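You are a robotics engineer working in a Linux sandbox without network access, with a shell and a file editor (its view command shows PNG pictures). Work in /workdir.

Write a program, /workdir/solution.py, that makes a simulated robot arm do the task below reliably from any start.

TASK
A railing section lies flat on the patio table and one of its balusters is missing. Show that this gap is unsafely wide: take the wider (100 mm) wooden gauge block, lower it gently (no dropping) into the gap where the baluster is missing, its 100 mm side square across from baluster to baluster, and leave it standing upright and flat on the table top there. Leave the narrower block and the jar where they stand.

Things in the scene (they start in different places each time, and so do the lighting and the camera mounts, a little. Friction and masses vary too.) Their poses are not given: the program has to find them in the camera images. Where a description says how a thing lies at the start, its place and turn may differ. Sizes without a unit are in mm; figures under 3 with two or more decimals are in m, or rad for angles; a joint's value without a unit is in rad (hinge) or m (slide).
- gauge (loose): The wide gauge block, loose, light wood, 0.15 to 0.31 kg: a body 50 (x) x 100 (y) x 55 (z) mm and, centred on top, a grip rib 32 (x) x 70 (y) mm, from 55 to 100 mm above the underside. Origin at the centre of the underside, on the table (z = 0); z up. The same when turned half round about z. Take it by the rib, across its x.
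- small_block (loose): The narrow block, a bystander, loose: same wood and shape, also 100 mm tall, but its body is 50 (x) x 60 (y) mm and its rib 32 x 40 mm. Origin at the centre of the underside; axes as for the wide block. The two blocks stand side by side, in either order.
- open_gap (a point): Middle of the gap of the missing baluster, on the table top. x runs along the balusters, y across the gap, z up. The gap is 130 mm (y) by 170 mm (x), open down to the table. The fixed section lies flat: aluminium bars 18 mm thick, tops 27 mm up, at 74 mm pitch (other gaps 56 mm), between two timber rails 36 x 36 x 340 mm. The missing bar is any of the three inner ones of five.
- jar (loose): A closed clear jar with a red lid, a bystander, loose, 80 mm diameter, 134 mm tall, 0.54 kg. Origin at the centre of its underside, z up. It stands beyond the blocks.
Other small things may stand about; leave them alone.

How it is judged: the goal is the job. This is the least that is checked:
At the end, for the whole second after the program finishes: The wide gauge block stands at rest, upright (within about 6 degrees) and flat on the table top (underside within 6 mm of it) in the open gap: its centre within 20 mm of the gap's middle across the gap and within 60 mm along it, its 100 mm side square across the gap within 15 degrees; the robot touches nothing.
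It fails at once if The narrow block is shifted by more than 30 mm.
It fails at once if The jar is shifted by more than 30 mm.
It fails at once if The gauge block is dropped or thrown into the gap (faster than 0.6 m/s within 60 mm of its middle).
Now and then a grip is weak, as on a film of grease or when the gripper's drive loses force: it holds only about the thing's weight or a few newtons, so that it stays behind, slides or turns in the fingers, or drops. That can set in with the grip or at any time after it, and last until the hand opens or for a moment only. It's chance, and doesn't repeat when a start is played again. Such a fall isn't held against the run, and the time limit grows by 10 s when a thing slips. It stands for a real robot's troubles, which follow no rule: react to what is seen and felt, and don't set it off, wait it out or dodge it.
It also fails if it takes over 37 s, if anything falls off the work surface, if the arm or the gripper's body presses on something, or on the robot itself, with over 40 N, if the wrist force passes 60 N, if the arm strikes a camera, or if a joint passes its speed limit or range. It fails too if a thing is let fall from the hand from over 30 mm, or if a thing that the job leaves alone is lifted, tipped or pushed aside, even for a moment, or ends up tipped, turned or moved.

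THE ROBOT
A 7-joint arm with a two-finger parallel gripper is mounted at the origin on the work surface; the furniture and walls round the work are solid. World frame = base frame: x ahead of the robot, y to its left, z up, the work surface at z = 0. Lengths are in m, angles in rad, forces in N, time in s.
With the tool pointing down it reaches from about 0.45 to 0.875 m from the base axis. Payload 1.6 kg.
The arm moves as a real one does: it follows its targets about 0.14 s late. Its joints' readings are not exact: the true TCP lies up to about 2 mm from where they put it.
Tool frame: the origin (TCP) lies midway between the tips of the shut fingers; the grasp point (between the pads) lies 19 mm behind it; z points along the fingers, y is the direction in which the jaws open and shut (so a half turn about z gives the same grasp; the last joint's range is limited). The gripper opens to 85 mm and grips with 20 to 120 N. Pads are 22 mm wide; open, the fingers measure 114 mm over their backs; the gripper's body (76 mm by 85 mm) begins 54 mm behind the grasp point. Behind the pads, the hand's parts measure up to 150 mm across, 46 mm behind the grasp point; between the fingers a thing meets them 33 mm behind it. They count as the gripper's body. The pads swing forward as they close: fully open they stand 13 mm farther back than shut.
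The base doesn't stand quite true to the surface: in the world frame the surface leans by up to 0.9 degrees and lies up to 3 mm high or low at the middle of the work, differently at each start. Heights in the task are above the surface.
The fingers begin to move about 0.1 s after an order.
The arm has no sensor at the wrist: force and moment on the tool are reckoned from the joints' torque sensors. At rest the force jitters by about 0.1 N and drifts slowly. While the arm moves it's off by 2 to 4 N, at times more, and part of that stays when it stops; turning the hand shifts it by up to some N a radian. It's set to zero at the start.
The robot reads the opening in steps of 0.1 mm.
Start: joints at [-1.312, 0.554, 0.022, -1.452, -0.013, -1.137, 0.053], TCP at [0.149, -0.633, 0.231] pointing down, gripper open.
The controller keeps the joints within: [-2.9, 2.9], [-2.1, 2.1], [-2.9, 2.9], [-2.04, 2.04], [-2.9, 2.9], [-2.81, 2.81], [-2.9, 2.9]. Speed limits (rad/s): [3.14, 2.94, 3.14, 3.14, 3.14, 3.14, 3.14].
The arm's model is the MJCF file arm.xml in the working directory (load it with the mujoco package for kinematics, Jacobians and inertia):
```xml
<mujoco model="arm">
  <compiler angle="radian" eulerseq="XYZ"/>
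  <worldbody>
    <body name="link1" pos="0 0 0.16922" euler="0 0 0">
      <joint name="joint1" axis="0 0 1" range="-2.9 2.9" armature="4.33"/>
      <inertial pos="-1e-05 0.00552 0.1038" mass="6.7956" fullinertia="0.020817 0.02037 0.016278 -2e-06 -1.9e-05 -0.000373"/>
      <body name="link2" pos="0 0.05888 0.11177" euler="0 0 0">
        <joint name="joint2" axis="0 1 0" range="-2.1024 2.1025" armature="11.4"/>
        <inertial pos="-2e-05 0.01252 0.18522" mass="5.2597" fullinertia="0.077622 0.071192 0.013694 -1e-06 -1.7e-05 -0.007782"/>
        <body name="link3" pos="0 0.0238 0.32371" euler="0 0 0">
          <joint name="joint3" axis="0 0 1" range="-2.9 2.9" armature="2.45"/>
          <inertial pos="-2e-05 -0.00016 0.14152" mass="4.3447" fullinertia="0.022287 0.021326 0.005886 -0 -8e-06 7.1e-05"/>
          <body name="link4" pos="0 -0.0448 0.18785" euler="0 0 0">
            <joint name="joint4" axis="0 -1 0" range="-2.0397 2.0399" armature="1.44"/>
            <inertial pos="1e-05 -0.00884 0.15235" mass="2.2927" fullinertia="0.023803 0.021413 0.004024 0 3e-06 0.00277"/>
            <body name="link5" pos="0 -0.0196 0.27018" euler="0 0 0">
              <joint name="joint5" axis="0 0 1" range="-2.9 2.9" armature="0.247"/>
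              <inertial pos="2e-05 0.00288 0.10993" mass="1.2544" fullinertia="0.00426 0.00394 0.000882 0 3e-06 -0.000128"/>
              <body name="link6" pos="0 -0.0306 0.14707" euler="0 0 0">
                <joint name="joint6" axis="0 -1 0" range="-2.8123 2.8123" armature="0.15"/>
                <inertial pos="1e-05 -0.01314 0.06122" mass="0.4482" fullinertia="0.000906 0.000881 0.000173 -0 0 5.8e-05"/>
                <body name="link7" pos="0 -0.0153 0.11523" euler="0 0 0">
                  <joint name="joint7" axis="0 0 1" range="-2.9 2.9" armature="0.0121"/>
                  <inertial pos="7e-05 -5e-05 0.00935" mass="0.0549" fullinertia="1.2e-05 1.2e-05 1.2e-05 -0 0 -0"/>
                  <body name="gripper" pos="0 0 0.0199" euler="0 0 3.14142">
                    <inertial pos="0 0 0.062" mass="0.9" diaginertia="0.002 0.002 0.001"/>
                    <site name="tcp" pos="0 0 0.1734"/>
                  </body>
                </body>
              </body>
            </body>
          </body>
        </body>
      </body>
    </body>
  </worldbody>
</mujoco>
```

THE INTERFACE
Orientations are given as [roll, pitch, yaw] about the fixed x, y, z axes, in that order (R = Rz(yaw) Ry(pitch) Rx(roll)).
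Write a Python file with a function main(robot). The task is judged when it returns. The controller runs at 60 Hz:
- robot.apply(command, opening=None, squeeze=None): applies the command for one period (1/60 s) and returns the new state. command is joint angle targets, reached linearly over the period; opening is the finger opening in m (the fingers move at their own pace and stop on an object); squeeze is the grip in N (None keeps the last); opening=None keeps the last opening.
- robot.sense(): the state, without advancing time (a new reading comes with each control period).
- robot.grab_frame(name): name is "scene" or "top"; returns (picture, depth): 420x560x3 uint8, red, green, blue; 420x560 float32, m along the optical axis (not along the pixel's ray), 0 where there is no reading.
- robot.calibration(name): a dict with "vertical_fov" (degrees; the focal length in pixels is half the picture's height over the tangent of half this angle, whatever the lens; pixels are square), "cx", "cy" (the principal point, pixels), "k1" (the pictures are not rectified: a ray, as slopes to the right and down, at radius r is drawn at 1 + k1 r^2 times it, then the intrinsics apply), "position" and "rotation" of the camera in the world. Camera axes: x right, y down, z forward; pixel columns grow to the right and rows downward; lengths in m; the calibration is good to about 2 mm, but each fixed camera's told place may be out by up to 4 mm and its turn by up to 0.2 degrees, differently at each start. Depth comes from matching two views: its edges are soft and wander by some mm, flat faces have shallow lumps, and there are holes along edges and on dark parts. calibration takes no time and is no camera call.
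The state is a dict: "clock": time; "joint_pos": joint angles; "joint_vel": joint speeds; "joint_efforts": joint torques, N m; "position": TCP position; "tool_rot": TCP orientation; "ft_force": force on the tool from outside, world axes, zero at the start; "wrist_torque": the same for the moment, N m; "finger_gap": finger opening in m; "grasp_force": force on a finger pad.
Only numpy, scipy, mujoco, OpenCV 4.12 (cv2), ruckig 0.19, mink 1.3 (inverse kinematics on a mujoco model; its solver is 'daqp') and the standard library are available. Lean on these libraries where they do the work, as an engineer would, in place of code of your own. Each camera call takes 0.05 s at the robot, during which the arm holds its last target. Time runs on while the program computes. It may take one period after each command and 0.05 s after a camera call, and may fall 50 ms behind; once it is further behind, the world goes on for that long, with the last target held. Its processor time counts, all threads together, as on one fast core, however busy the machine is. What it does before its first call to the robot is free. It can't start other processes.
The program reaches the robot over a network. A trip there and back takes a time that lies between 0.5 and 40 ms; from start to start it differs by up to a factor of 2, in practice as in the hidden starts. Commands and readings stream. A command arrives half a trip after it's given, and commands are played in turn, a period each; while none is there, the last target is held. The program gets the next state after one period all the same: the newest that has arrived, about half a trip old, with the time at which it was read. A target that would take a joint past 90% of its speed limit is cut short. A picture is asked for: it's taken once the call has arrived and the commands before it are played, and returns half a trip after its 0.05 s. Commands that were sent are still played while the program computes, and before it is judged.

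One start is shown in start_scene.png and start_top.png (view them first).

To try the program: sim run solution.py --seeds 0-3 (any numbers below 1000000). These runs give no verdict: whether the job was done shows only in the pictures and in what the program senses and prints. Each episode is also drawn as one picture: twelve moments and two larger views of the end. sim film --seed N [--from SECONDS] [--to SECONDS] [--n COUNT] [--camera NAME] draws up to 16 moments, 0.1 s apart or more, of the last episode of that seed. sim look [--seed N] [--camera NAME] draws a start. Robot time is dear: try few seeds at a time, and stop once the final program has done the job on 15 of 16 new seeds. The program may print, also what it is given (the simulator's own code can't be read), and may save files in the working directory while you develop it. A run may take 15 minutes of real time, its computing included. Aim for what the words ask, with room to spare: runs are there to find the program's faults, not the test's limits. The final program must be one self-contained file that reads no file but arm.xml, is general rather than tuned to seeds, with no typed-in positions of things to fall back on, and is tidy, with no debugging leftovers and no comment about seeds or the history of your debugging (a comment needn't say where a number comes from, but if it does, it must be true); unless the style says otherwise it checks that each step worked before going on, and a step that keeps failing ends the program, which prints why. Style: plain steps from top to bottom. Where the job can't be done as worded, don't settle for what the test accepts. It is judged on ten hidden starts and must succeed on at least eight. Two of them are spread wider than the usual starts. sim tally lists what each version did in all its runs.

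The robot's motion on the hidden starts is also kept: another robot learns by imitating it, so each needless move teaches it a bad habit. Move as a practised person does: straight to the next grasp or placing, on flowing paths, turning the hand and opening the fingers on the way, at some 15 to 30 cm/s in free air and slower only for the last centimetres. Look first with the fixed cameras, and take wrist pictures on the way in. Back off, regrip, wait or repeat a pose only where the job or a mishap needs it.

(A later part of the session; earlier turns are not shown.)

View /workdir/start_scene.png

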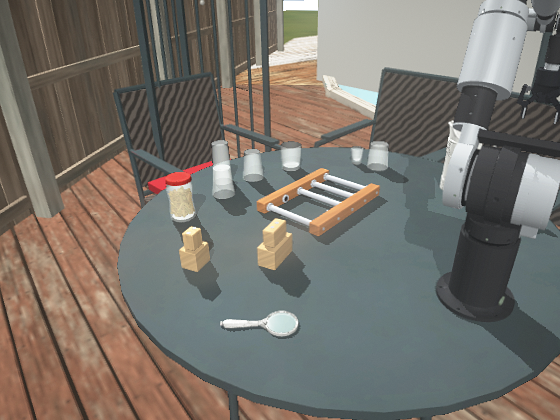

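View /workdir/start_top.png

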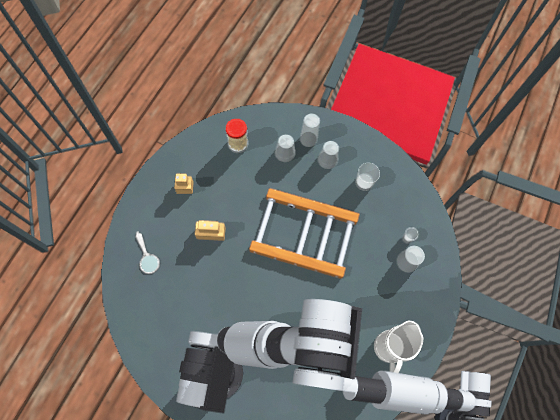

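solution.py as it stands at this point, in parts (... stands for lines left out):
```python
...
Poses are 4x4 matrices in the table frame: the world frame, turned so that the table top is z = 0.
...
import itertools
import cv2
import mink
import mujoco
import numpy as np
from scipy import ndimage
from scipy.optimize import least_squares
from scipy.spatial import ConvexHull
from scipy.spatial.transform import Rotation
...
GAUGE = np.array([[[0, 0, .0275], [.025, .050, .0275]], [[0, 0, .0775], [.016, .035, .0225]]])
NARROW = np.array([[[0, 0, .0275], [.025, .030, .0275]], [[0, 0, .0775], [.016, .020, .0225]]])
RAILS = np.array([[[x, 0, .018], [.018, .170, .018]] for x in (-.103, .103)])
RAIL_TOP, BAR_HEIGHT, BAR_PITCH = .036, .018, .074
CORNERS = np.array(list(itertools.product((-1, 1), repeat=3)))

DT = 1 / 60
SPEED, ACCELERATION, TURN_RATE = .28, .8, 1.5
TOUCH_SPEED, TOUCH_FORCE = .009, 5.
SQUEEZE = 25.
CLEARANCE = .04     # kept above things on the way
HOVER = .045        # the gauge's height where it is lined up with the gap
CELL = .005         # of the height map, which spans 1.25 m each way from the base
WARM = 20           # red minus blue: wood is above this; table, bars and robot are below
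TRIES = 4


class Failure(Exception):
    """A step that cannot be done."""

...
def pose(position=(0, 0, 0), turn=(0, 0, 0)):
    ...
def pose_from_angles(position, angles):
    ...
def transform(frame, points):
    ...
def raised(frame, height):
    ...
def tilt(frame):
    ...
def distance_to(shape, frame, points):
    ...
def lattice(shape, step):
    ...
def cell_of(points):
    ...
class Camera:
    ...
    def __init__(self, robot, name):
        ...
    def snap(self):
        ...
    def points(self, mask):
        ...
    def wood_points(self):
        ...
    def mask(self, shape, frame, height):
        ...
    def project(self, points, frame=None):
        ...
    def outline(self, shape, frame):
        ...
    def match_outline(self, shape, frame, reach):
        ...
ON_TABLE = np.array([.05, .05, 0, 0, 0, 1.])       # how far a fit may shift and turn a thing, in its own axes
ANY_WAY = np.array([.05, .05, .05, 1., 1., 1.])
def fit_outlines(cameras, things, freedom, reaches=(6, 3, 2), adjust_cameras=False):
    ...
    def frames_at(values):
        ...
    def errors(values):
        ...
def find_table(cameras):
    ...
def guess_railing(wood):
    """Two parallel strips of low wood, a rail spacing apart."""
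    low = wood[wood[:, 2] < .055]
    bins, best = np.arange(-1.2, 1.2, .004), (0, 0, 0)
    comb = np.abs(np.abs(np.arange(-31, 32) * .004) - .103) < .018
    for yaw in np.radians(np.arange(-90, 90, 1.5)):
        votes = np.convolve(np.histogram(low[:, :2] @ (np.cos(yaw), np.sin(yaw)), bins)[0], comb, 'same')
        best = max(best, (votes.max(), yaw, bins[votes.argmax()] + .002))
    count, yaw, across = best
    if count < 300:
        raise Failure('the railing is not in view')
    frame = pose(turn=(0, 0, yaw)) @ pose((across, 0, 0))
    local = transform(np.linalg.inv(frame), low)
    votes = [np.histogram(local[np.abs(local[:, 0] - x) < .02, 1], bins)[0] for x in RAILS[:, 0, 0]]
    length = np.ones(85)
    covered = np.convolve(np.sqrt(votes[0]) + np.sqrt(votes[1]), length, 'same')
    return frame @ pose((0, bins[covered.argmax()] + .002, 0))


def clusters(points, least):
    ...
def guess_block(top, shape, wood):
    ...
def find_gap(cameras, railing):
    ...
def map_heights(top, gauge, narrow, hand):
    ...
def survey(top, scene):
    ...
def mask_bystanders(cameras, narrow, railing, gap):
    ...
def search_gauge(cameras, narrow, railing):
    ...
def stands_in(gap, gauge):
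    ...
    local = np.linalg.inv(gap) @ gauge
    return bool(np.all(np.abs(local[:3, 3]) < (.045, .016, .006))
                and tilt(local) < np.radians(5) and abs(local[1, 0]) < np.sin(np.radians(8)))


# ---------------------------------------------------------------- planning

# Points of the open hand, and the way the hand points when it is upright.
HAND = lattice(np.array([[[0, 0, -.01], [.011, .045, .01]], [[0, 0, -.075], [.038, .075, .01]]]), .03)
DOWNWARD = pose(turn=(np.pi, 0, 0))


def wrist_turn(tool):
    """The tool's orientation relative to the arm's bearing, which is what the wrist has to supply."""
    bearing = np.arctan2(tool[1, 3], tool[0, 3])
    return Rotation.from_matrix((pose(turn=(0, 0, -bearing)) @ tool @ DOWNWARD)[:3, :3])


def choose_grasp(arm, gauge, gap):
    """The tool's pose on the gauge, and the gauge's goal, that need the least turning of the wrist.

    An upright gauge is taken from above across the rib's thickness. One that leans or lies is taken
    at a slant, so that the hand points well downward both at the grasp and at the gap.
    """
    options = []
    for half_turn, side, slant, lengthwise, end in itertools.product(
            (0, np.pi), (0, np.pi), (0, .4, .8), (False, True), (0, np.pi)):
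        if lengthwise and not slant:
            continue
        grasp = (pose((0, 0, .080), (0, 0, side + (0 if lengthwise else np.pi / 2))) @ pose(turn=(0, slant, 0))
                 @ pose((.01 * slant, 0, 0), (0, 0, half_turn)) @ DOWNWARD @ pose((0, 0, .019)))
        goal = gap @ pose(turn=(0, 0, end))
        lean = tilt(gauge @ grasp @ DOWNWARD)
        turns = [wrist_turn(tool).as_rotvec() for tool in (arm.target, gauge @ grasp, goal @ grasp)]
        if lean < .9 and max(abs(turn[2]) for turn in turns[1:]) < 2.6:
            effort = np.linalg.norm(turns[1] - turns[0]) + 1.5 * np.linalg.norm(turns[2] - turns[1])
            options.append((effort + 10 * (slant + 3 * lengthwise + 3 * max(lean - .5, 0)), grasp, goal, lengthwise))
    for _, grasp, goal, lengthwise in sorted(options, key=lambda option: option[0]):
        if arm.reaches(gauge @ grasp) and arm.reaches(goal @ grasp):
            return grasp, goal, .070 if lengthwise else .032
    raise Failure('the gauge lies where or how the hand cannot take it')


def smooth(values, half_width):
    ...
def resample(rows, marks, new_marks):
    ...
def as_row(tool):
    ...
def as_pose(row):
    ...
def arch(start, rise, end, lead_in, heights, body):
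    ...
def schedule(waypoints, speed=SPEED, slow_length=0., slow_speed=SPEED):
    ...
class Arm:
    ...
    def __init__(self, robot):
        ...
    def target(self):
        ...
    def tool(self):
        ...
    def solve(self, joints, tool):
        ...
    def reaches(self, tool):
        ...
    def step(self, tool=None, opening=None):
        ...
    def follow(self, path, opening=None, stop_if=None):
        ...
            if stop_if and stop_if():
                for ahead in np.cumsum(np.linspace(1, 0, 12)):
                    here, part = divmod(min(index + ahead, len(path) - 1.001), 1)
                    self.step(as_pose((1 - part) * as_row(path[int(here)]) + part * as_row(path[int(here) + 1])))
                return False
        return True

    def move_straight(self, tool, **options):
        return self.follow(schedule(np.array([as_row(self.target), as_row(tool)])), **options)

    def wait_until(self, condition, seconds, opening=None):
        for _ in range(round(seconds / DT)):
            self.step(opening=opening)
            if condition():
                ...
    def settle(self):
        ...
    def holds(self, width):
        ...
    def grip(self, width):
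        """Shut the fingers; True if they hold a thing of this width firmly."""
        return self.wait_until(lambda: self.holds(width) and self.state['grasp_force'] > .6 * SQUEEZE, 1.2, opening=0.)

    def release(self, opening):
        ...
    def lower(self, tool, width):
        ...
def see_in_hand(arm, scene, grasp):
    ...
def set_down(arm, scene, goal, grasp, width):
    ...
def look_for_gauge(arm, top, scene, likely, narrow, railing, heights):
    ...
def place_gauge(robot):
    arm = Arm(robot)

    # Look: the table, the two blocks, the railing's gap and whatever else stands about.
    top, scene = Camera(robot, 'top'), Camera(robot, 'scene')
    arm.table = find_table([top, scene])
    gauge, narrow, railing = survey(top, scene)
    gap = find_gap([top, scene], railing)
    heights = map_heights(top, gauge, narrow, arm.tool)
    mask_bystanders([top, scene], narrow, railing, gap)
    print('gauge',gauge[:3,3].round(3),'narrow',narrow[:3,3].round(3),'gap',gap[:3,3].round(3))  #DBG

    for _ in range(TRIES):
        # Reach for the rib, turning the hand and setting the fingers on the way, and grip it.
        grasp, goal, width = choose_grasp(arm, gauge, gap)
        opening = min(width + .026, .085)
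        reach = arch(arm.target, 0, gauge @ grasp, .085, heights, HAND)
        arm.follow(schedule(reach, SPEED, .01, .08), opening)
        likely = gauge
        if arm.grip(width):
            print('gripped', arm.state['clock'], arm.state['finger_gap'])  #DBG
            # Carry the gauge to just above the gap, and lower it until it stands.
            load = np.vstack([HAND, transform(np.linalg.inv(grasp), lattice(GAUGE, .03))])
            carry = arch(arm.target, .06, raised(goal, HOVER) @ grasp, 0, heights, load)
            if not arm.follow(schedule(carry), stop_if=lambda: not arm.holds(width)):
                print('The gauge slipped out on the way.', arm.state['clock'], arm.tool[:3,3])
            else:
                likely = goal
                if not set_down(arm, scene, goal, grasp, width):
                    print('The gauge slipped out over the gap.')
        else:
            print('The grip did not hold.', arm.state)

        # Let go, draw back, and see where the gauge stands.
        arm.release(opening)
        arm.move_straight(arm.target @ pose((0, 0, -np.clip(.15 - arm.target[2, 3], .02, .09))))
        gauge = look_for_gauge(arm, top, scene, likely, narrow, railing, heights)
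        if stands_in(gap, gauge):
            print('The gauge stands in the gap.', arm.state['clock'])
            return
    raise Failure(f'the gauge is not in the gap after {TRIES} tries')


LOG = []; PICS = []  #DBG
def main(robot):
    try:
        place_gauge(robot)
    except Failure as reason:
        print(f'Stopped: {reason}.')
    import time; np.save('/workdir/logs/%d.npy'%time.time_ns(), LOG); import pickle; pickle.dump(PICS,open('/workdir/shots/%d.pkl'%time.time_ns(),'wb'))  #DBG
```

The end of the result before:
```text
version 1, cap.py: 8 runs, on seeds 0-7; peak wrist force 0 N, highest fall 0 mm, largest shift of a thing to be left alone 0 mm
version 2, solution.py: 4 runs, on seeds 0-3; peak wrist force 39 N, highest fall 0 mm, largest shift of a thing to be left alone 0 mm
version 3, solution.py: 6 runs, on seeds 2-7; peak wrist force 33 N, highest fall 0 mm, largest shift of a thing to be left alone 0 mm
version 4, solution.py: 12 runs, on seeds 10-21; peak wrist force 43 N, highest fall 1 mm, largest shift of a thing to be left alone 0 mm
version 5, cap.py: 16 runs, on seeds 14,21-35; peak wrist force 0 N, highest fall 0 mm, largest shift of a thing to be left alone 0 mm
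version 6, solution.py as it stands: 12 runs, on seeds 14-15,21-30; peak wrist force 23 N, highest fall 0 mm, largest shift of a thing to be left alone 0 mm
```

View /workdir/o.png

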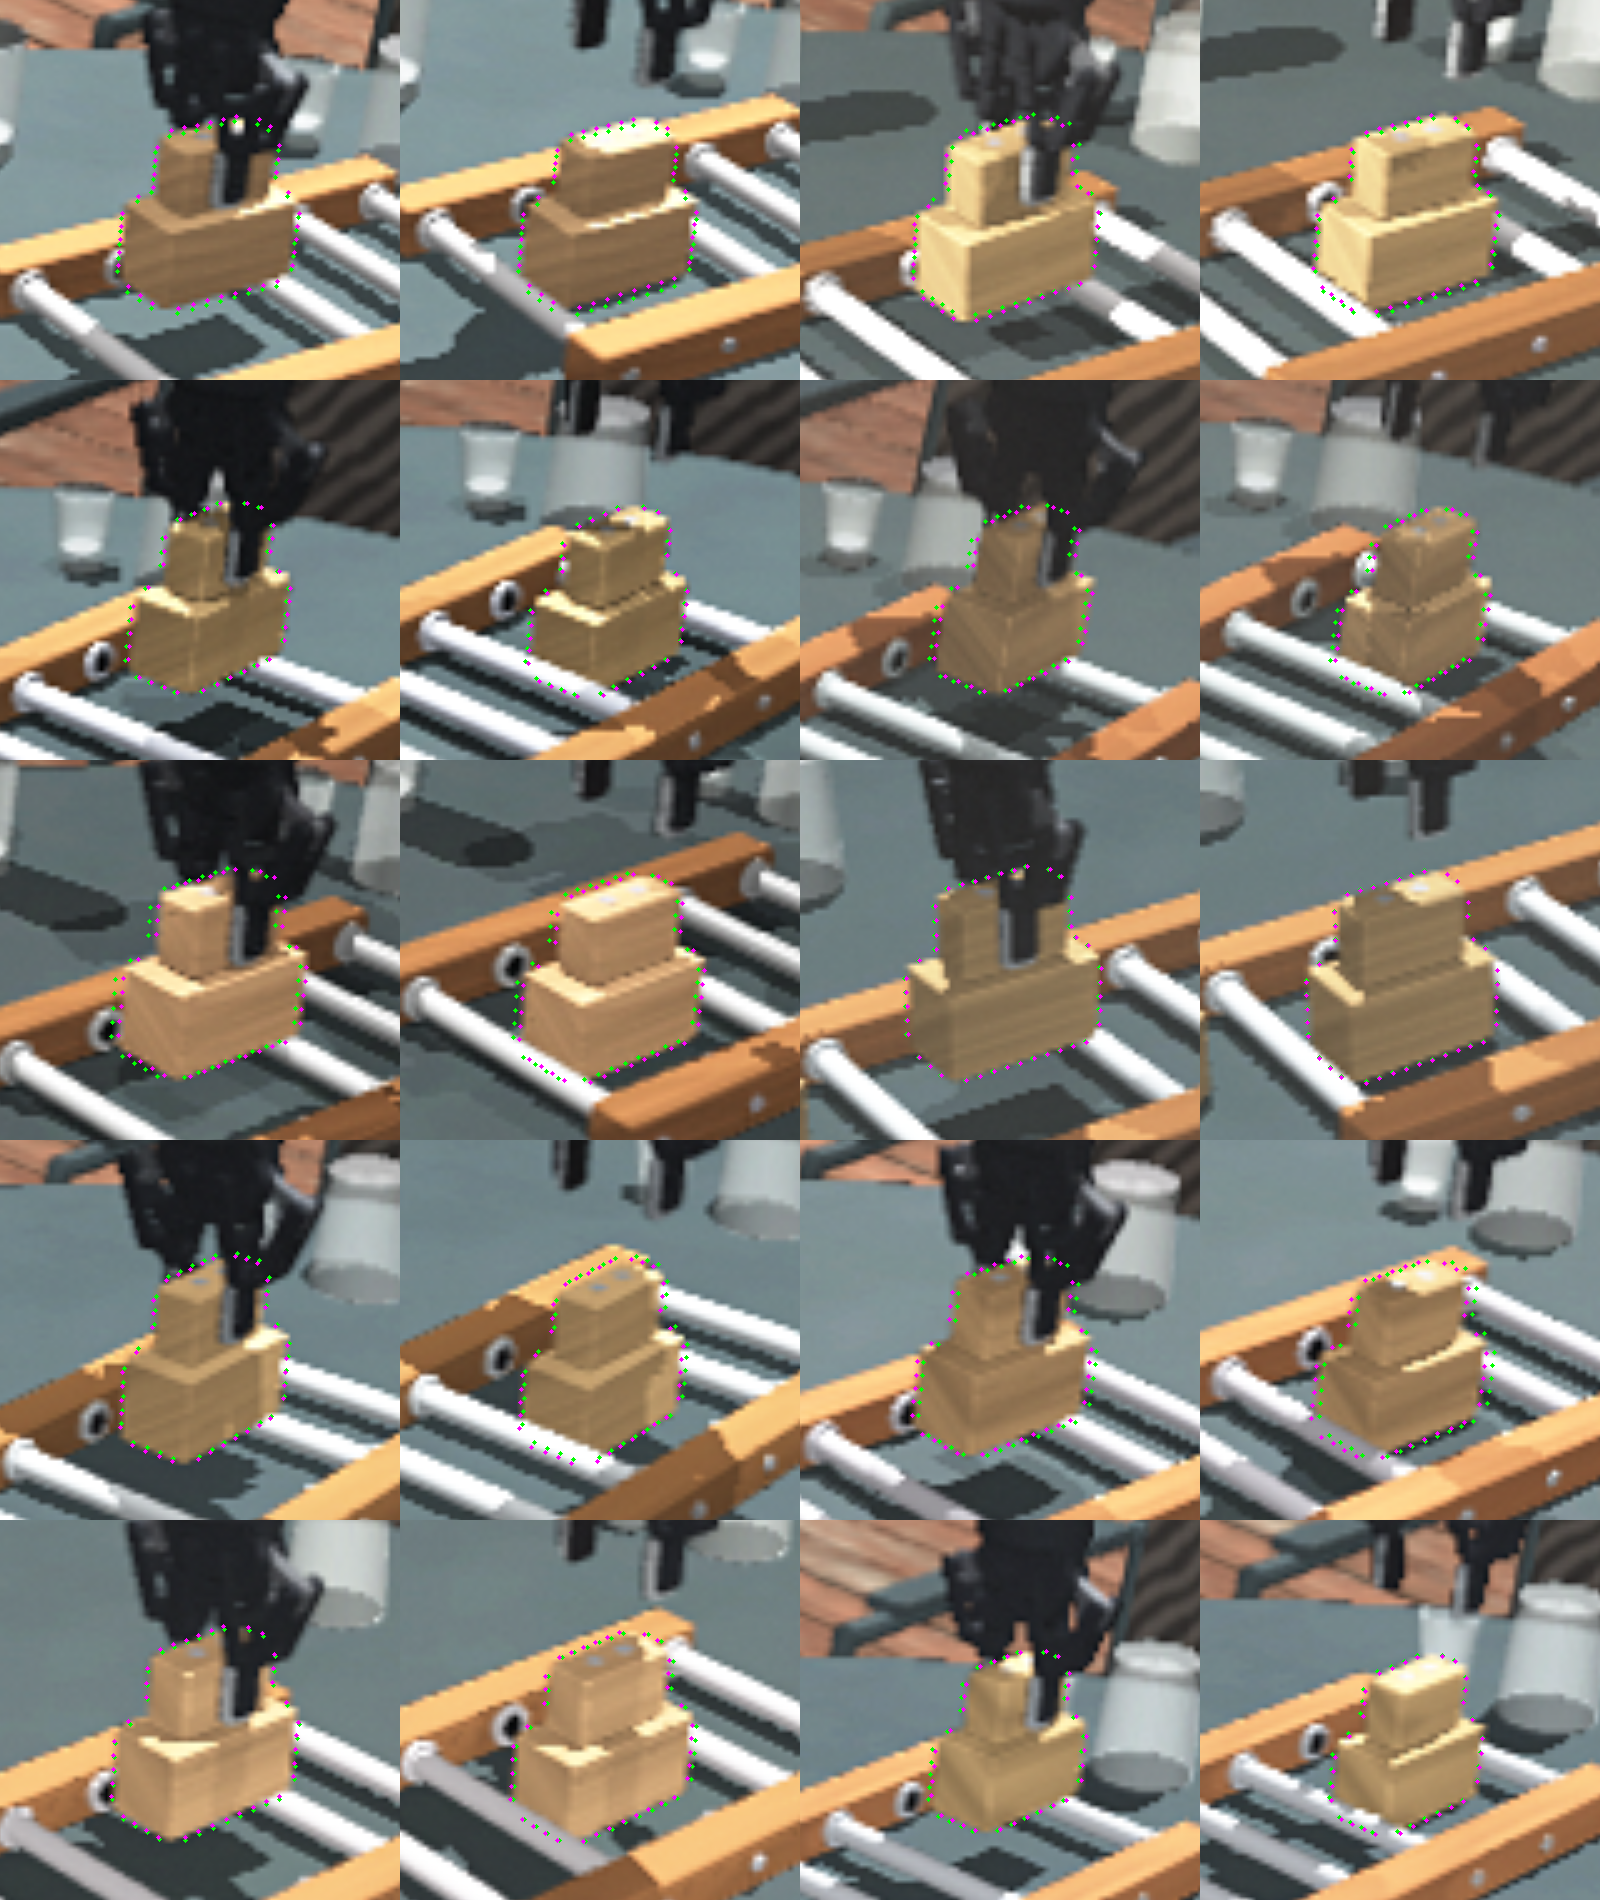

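```bash
cd /workdir; cat > mk.py <<'E'
import sys
s=open('solution.py').read().replace('def main(robot)','def main0(robot)')
s=s.replace("        if stands_in(gap, gauge):","        print('  found',gauge[:3,3].round(3),'tilt',np.degrees(tilt(gauge)).round(1),gauge[2,:3].round(2),arm.state['clock'])\n        if stands_in(gap, gauge):")
s+='''
class W:
    def __init__(s,r,delay): s.r=r;s.t0=None;s.delay=delay;s.t=0;s.o=None
    def __getattr__(s,n): return getattr(s.r,n)
    def apply(s,q,o=None,f=None):
        if o is not None: s.o=o
        on=s.t0 is not None and 0<=s.t-s.t0-s.delay<s.dur
        st=s.r.apply(q,.037 if on else s.o,f);s.t=st['clock']
        if s.t0 is None and st['grasp_force']>15: s.t0=s.t
        if st['finger_gap']>.0317 and s.t0 is not None and 0<=s.t-s.t0-s.delay<s.dur+.3: st=dict(st,finger_gap=.0317)
        return st
def main(robot):
    k=int(abs(robot.calibration('top')['position'][0])*1e6)
    L=%s;d=L[k%%len(L)];print('delay',d);w=W(robot,d);w.dur=.5 if d<.1 else .2;main0(w)
'''%sys.argv[1]
open('inject.py','w').write(s)
E
python mk.py "[0.02]"; sim run inject.py --seeds 40; python mk.py "[.6,.9,1.2,1.5,1.8]"; sim run inject.py --seeds 41-46
```

```text
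seed 40: ran (16.08 s, 0.18 s of it while the program computed)
  peaks (forces smoothed over 0.04 s; joint_speed as a share of its limit): {'wrist_N': 12.84, 'joint_speed': 0.18}
  printed:
    delay 0.02
    gauge [0.466 0.309 0.   ] narrow [0.53  0.207 0.   ] gap [ 0.501 -0.226  0.   ]
    gripped 5.7833 0.031702
    The gauge slipped out on the way. 6.7333 [0.48804143 0.27203406 0.19532134]
    look [[1.]] [-0.2 -0.   0. ]
      found [0.466 0.309 0.   ] tilt 0.0 [0. 0. 1.] 7.6333
    gripped 9.25 0.031702
    in hand 12.3833 [0.  1.3 0.3] 0.3 [0.84, 0.84, 0.84]
    lowered 13.6333 0.001715576591143908
    look [[1.]] [1.8 0.7 0. ]
      found [ 0.503 -0.225  0.   ] tilt 0.0 [0. 0. 1.] 14.6833
    The gauge stands in the gap. 14.6833
seed 40 drawn, picture: /workdir/pics/film_59_40.png
1 run
seed 41: ran (19.87 s, 0.44 s of it while the program computed)
  peaks (forces smoothed over 0.04 s; joint_speed as a share of its limit): {'wrist_N': 8.31, 'joint_speed': 0.3}
  printed:
    delay 1.2
    gauge [0.452 0.372 0.   ] narrow [0.572 0.224 0.   ] gap [ 0.646 -0.007  0.   ]
    gripped 6.0583 0.031702
    The gauge slipped out on the way. 7.8583 [0.59468446 0.17549769 0.20278275]
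    look [[0.]] [ 0. -0.  0.]
      found [0.566 0.232 0.1  ] tilt 0.6 [-0.01  0.01  1.  ] 10.8083
    gripped 14.15 0.031702
    in hand 16.1333 [ 0.2  3.3 -0.6] 1.0 [0.83, 0.83, 0.83]
    lowered 17.45 0.0011461057056876625
    look [[1.]] [0.4 3.2 0. ]
      found [ 0.646 -0.011  0.   ] tilt 0.0 [0. 0. 1.] 18.4833
    The gauge stands in the gap. 18.4833
seed 42: ran (13.1 s, 0.47 s of it while the program computed)
  peaks (forces smoothed over 0.04 s; joint_speed as a share of its limit): {'wrist_N': 8.9, 'joint_speed': 0.15}
  printed:
    delay 1.8
    gauge [0.475 0.379 0.   ] narrow [0.487 0.243 0.   ] gap [ 0.502 -0.202  0.   ]
    gripped 6.1667 0.031702
    The gauge slipped out on the way. 8.5667 [ 0.55382939 -0.0685719   0.1629333 ]
    look [[0.]] [0. 0. 0.]
      found [0.486 0.173 0.061] tilt 108.4 [-0.83 -0.46 -0.31] 11.4167
    Stopped: the gauge lies where or how the hand cannot take it.
seed 43: ran (11.95 s, 0.42 s of it while the program computed)
  peaks (forces smoothed over 0.04 s; joint_speed as a share of its limit): {'wrist_N': 5.19, 'joint_speed': 0.15}
  printed:
    delay 1.2
    gauge [0.564 0.24  0.   ] narrow [0.542 0.38  0.   ] gap [ 0.545 -0.216  0.   ]
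    gripped 5.5583 0.031702
    The gauge slipped out on the way. 7.3583 [ 0.59069526 -0.07240498  0.13726326]
    look [[0.]] [0. 0. 0.]
      found [0.537 0.06  0.039] tilt 91.9 [-0.97  0.24 -0.03] 10.2583
    Stopped: the gauge lies where or how the hand cannot take it.
seed 44: ran (18.18 s, 0.41 s of it while the program computed)
  peaks (forces smoothed over 0.04 s; joint_speed as a share of its limit): {'wrist_N': 24.9, 'joint_speed': 0.15}
  printed:
    delay 1.2
    gauge [0.562 0.16  0.   ] narrow [0.549 0.33  0.   ] gap [ 0.575 -0.113  0.   ]
    gripped 5.175 0.031702
    The gauge slipped out on the way. 6.9917 [ 0.57484171 -0.11163212  0.11221016]
    look [[0.]] [0. 0. 0.]
      found [ 0.621 -0.103  0.   ] tilt 0.0 [0. 0. 1.] 10.0417
    gripped 13.2083 0.031702
    in hand 14.3833 [0.4 5.5 4. ] 1.9 [0.83, 0.83, 0.83]
    lowered 15.7333 0.0008360841269273167
    look [[1.]] [4.8 2.  0. ]
      found [ 0.579 -0.11   0.   ] tilt 0.0 [0. 0. 1.] 16.7833
    The gauge stands in the gap. 16.7833
seed 45: ran (22.15 s, 0.42 s of it while the program computed)
  peaks (forces smoothed over 0.04 s; joint_speed as a share of its limit): {'wrist_N': 11.59, 'joint_speed': 0.45}
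  printed:
    delay 1.8
    gauge [0.529 0.384 0.   ] narrow [0.531 0.254 0.   ] gap [ 0.499 -0.204  0.   ]
    gripped 6.125 0.031702
    The gauge slipped out on the way. 8.5583 [ 0.57690848 -0.02767285  0.16694608]
    look [[0.]] [ 0. -0.  0.]
      found [0.628 0.029 0.025] tilt 89.8 [-1.    0.01  0.  ] 11.425
    gripped 15.7667 0.070543
    in hand 19.0 [-3.6 -0.1 -3.1] 1.6 [0.96, 0.96, 0.96]
    lowered 19.8 0.008201065926982831
    look [[1.]] [-8.   3.2  0. ]
      found [ 0.508 -0.206  0.   ] tilt 0.0 [0. 0. 1.] 20.75
    The gauge stands in the gap. 20.75
seed 46: ran (21.2 s, 0.42 s of it while the program computed)
  peaks (forces smoothed over 0.04 s; joint_speed as a share of its limit): {'wrist_N': 15.2, 'joint_speed': 0.18}
  printed:
    delay 1.5
    gauge [0.562 0.4   0.   ] narrow [0.454 0.209 0.   ] gap [ 0.508 -0.233  0.   ]
    gripped 6.2833 0.031702
    The gauge slipped out on the way. 8.3833 [0.61640544 0.02227642 0.13717963]
    look [[0.]] [0. 0. 0.]
      found [0.635 0.127 0.   ] tilt 0.0 [0. 0. 1.] 11.3167
    gripped 14.825 0.031702
    in hand 17.225 [0.  0.1 1.6] 0.2 [0.82, 0.82, 0.82]
    lowered 18.7583 -0.0010443083708334203
    look [[1.]] [ 0.  -1.1  0. ]
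      found [ 0.508 -0.232  0.   ] tilt 0.0 [0. 0. 1.] 19.8083
    The gauge stands in the gap. 19.8083
seed 41 drawn, picture: /workdir/pics/film_65_41.png
seed 42 drawn, picture: /workdir/pics/film_65_42.png
seed 43 drawn, picture: /workdir/pics/film_65_43.png
seed 44 drawn, picture: /workdir/pics/film_65_44.png
seed 45 drawn, picture: /workdir/pics/film_65_45.png
seed 46 drawn, picture: /workdir/pics/film_65_46.png
6 run
```

```bash
cd /workdir; python - <<'E'
s=open('solution.py').read()
def rep(a,b):
    global s
    assert s.count(a)==1,a
    s=s.replace(a,b)
rep("""HAND = lattice(np.array([[[0, 0, -.01], [.011, .045, .01]], [[0, 0, -.075], [.038, .075, .01]]]), .03)""",
"""HAND = lattice(np.array([[[0, 0, -.01], [.011, .045, .01]], [[0, 0, -.075], [.038, .075, .01]],
                         [[0, 0, -.21], [.044, .044, .10]]]), .03)""")
rep("# Points of the open hand, and the way the hand points when it is upright.","# Points of the fingers, knuckles and wrist in the tool frame, and the tool's turn when it points down.")
rep("def choose_grasp(arm, gauge, gap):","def choose_grasp(arm, gauge, gap, heights):")
rep('''"""The tool's pose on the gauge, and the gauge's goal, that need the least turning of the wrist.''','''"""The tool's pose on the gauge, the gauge's goal and the width gripped, for the least turning of the wrist.''')
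rep("""    options = []
""","""    def is_clear(tool):
        points = transform(tool, HAND)
        return np.all(heights[cell_of(points)] < np.maximum(points[:, 2], RAIL_TOP + .001))

    options = []
""")
rep("(0, .4, .8), (False","(0, .4, .8, 1.1), (False")
rep("""        grasp = (pose((0, 0, .080), (0, 0, side + (0 if lengthwise else np.pi / 2))) @ pose(turn=(0, slant, 0))
                 @ pose((.01 * slant, 0, 0), (0, 0, half_turn)) @ DOWNWARD @ pose((0, 0, .019)))
""","""        grasp = (pose((0, 0, GRIP_HEIGHT), (0, 0, side + (0 if lengthwise else np.pi / 2)))
                 @ pose((.005 * slant, 0, 0), (0, slant, 0)) @ pose(turn=(0, 0, half_turn))
                 @ DOWNWARD @ pose((0, 0, PADS_TO_TIP)))
""")
rep("""        if lean < .9 and max(abs(turn[2]) for turn in turns[1:]) < 2.6:
""","""        clear = not slant or (is_clear(gauge @ grasp) and is_clear(goal @ grasp))
        if clear and lean < 1. and max(abs(turn[2]) for turn in turns[1:]) < 2.6:
""")
rep("choose_grasp(arm, gauge, gap)\n","choose_grasp(arm, gauge, gap, heights)\n")
rep("SQUEEZE = 25.\n","SQUEEZE = 25.\nGRIP_HEIGHT = .080  # of the pads' middle above the gauge's underside\nPADS_TO_TIP = .019\n")
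rep(".6 * SQUEEZE, 1.2, opening=0.)",".6 * SQUEEZE, .9, opening=0.)")
rep("""        arm.move_straight(arm.target @ pose((0, 0, -np.clip(.15 - arm.target[2, 3], .02, .09))))
""","""        if arm.target[2, 3] < .14:
            arm.move_straight(arm.target @ pose((0, 0, -min(.15 - arm.target[2, 3], .09))))
""")
rep("print('The gauge slipped out on the way.', arm.state['clock'], arm.tool[:3,3])","print('The gauge slipped out on the way.')")
rep("print('The grip did not hold.', arm.state)","print('The grip did not hold.')")
rep("""            print('The gauge stands in the gap.', arm.state['clock'])
""","""            along, across, _ = 1000 * (np.linalg.inv(gap) @ gauge)[:3, 3]
            print(f'The gauge stands in the gap, {across:.0f} mm across and {along:.0f} mm along from its middle.')
""")
s=s.replace("rows_z","height")
rep("""    def move_straight(self, tool, **options):
        return self.follow(schedule(np.array([as_row(self.target), as_row(tool)])), **options)""","""    def move_straight(self, tool):
        self.follow(schedule(np.array([as_row(self.target), as_row(tool)])))""")
rep("""    length = np.ones(85)
    covered = np.convolve(np.sqrt(votes[0]) + np.sqrt(votes[1]), length, 'same')
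""","""    covered = np.convolve(np.sqrt(votes).sum(0), np.ones(round(.340 / .004)), 'same')
""")
rep("WARM = 20           # red minus blue: wood is above this; table, bars and robot are below","WARM = 20           # red minus blue: wood is above this; the table and the bars are below")
s=''.join(l for l in s.splitlines(True) if '#DBG' not in l)
open('solution.py','w').write(s)
E
python mk.py "[1.2]"; sim run inject.py --seeds 43;  python mk.py "[1.8]"; sim run inject.py --seeds 45; python mk.py "[.6,.9,1.5]"; sim run inject.py --seeds 47-49; sed -n '/^# -* the job/,$p' solution.py
```

```text
seed 43: ran (11.93 s, 0.46 s of it while the program computed)
  peaks (forces smoothed over 0.04 s; joint_speed as a share of its limit): {'wrist_N': 5.19, 'joint_speed': 0.15}
  printed:
    delay 1.2
    The gauge slipped out on the way.
      found [0.537 0.06  0.04 ] tilt 92.1 [-0.97  0.24 -0.04] 10.2083
    Stopped: the gauge lies where or how the hand cannot take it.
seed 43 drawn, picture: /workdir/pics/film_66_43.png
1 run
seed 45: ran (12.72 s, 0.4 s of it while the program computed)
  peaks (forces smoothed over 0.04 s; joint_speed as a share of its limit): {'wrist_N': 4.02, 'joint_speed': 0.22}
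  printed:
    delay 1.8
    The gauge slipped out on the way.
      found [0.629 0.03  0.025] tilt 89.9 [-1.    0.02  0.  ] 11.025
    Stopped: the gauge lies where or how the hand cannot take it.
seed 45 drawn, picture: /workdir/pics/film_67_45.png
1 run
seed 47: ran (11.73 s, 0.38 s of it while the program computed)
  peaks (forces smoothed over 0.04 s; joint_speed as a share of its limit): {'wrist_N': 4.98, 'joint_speed': 0.16}
  printed:
    delay 0.9
    The gauge slipped out on the way.
      found [0.557 0.232 0.025] tilt 89.3 [-1.   -0.01  0.01] 10.05
    Stopped: the gauge lies where or how the hand cannot take it.
seed 48: ran (22.78 s, 0.44 s of it while the program computed)
  peaks (forces smoothed over 0.04 s; joint_speed as a share of its limit): {'wrist_N': 5.66, 'joint_speed': 0.7}
  printed:
    delay 0.6
    The gauge slipped out on the way.
      found [0.555 0.422 0.026] tilt 89.7 [-1.   -0.01  0.01] 10.375
    Stopped: the arm cannot follow its path.
seed 49: ran (21.22 s, 0.47 s of it while the program computed)
  peaks (forces smoothed over 0.04 s; joint_speed as a share of its limit): {'wrist_N': 6.77, 'joint_speed': 0.37}
  printed:
    delay 0.6
    The gauge slipped out on the way.
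      found [0.551 0.335 0.025] tilt 90.2 [-1.   -0.01 -0.  ] 9.7583
      found [ 0.566 -0.151  0.   ] tilt 0.0 [0. 0. 1.] 19.825
    The gauge stands in the gap, 1 mm across and 2 mm along from its middle.
seed 47 drawn, picture: /workdir/pics/film_70_47.png
seed 48 drawn, picture: /workdir/pics/film_70_48.png
seed 49 drawn, picture: /workdir/pics/film_70_49.png
3 run
# ---------------------------------------------------------------- the job

def see_in_hand(arm, scene, grasp):
    """The tool's pose on the gauge as it is now: the gauge may have slid or swung between the pads."""
    arm.settle()
    scene.snap()
    arm.step()
    expected = arm.tool @ np.linalg.inv(grasp)
    jaws_along_x = abs(grasp[0, 1]) > .5
    freedom = np.array([.002, .01, .03, .2, 0, 0] if jaws_along_x else [.01, .002, .03, 0, .2, 0])
    fits = [fit_outlines([scene], [(GAUGE, raised(expected, -slide))], freedom) for slide in (0, .012, .024)]
    (seen,), scores = max(fits, key=lambda fit: fit[1][0, 0])
    change, slid = np.linalg.inv(expected) @ seen, expected[2, 3] - seen[2, 3]
    if scores[0, 0] > .5 and (slid > .007 or np.linalg.norm(change[:2, 3]) > .011 or tilt(change) > np.radians(5)):
        print('The gauge has moved in the fingers; allowing for it.')
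        return np.linalg.inv(seen) @ arm.tool
    return grasp


def set_down(arm, scene, goal, grasp, width):
    """From above the gap, lower the gauge onto the table. False if it was lost from the fingers."""
    for _ in range(TRIES):
        grasp = see_in_hand(arm, scene, grasp)
        aligned = raised(goal @ grasp, arm.target[2, 3] - (goal @ grasp)[2, 3])
        if np.abs(aligned - arm.target).max() > .002:
            arm.move_straight(aligned)
        short = arm.lower(goal @ grasp, width)
        if not arm.holds(width):
            return False
        if short < .012:
            return True
        print('The gauge met something above the table; lining it up again.')
        arm.move_straight(raised(goal, HOVER) @ grasp)
    raise Failure('the gauge does not go down into the gap')


def look_for_gauge(arm, top, scene, likely, narrow, railing, heights):
    """The gauge's pose after the hand has left it. Unless it stands about where expected, the arm makes way for a search."""
    scene.snap()
    (gauge,), scores = fit_outlines([scene], [(GAUGE, likely)], ON_TABLE)
    if scores[0, 0] > .6:
        return gauge
    bearing = np.arctan2(arm.target[1, 3], arm.target[0, 3]) - .7
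    aside = as_pose(np.array([.55 * np.cos(bearing), .55 * np.sin(bearing), .2, 0, 0, as_row(arm.target)[5]]))
    arm.follow(schedule(arch(arm.target, .02, aside, 0, heights, HAND)))
    top.snap()
    scene.snap()
    return search_gauge([top, scene], narrow, railing)


def place_gauge(robot):
    arm = Arm(robot)

    # Look: the table, the two blocks, the railing's gap and whatever else stands about.
    top, scene = Camera(robot, 'top'), Camera(robot, 'scene')
    arm.table = find_table([top, scene])
    gauge, narrow, railing = survey(top, scene)
    gap = find_gap([top, scene], railing)
    heights = map_heights(top, gauge, narrow, arm.tool)
    mask_bystanders([top, scene], narrow, railing, gap)

    for _ in range(TRIES):
        # Reach for the rib, turning the hand and setting the fingers on the way, and grip it.
        grasp, goal, width = choose_grasp(arm, gauge, gap, heights)
        opening = min(width + .026, .085)
        reach = arch(arm.target, 0, gauge @ grasp, .085, heights, HAND)
        arm.follow(schedule(reach, SPEED, .01, .08), opening)
        likely = gauge
        if arm.grip(width):
            # Carry the gauge to just above the gap, and lower it until it stands.
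            load = np.vstack([HAND, transform(np.linalg.inv(grasp), lattice(GAUGE, .03))])
            carry = arch(arm.target, .06, raised(goal, HOVER) @ grasp, 0, heights, load)
            if not arm.follow(schedule(carry), stop_if=lambda: not arm.holds(width)):
                print('The gauge slipped out on the way.')
            else:
                likely = goal
                if not set_down(arm, scene, goal, grasp, width):
                    print('The gauge slipped out over the gap.')
        else:
            print('The grip did not hold.')

        # Let go, draw back, and see where the gauge stands.
        arm.release(opening)
        if arm.target[2, 3] < .14:
            arm.move_straight(arm.target @ pose((0, 0, -min(.15 - arm.target[2, 3], .09))))
        gauge = look_for_gauge(arm, top, scene, likely, narrow, railing, heights)
        if stands_in(gap, gauge):
            along, across, _ = 1000 * (np.linalg.inv(gap) @ gauge)[:3, 3]
            print(f'The gauge stands in the gap, {across:.0f} mm across and {along:.0f} mm along from its middle.')
            return
    raise Failure(f'the gauge is not in the gap after {TRIES} tries')


def main(robot):
    try:
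        place_gauge(robot)
    except Failure as reason:
        print(f'Stopped: {reason}.')
```

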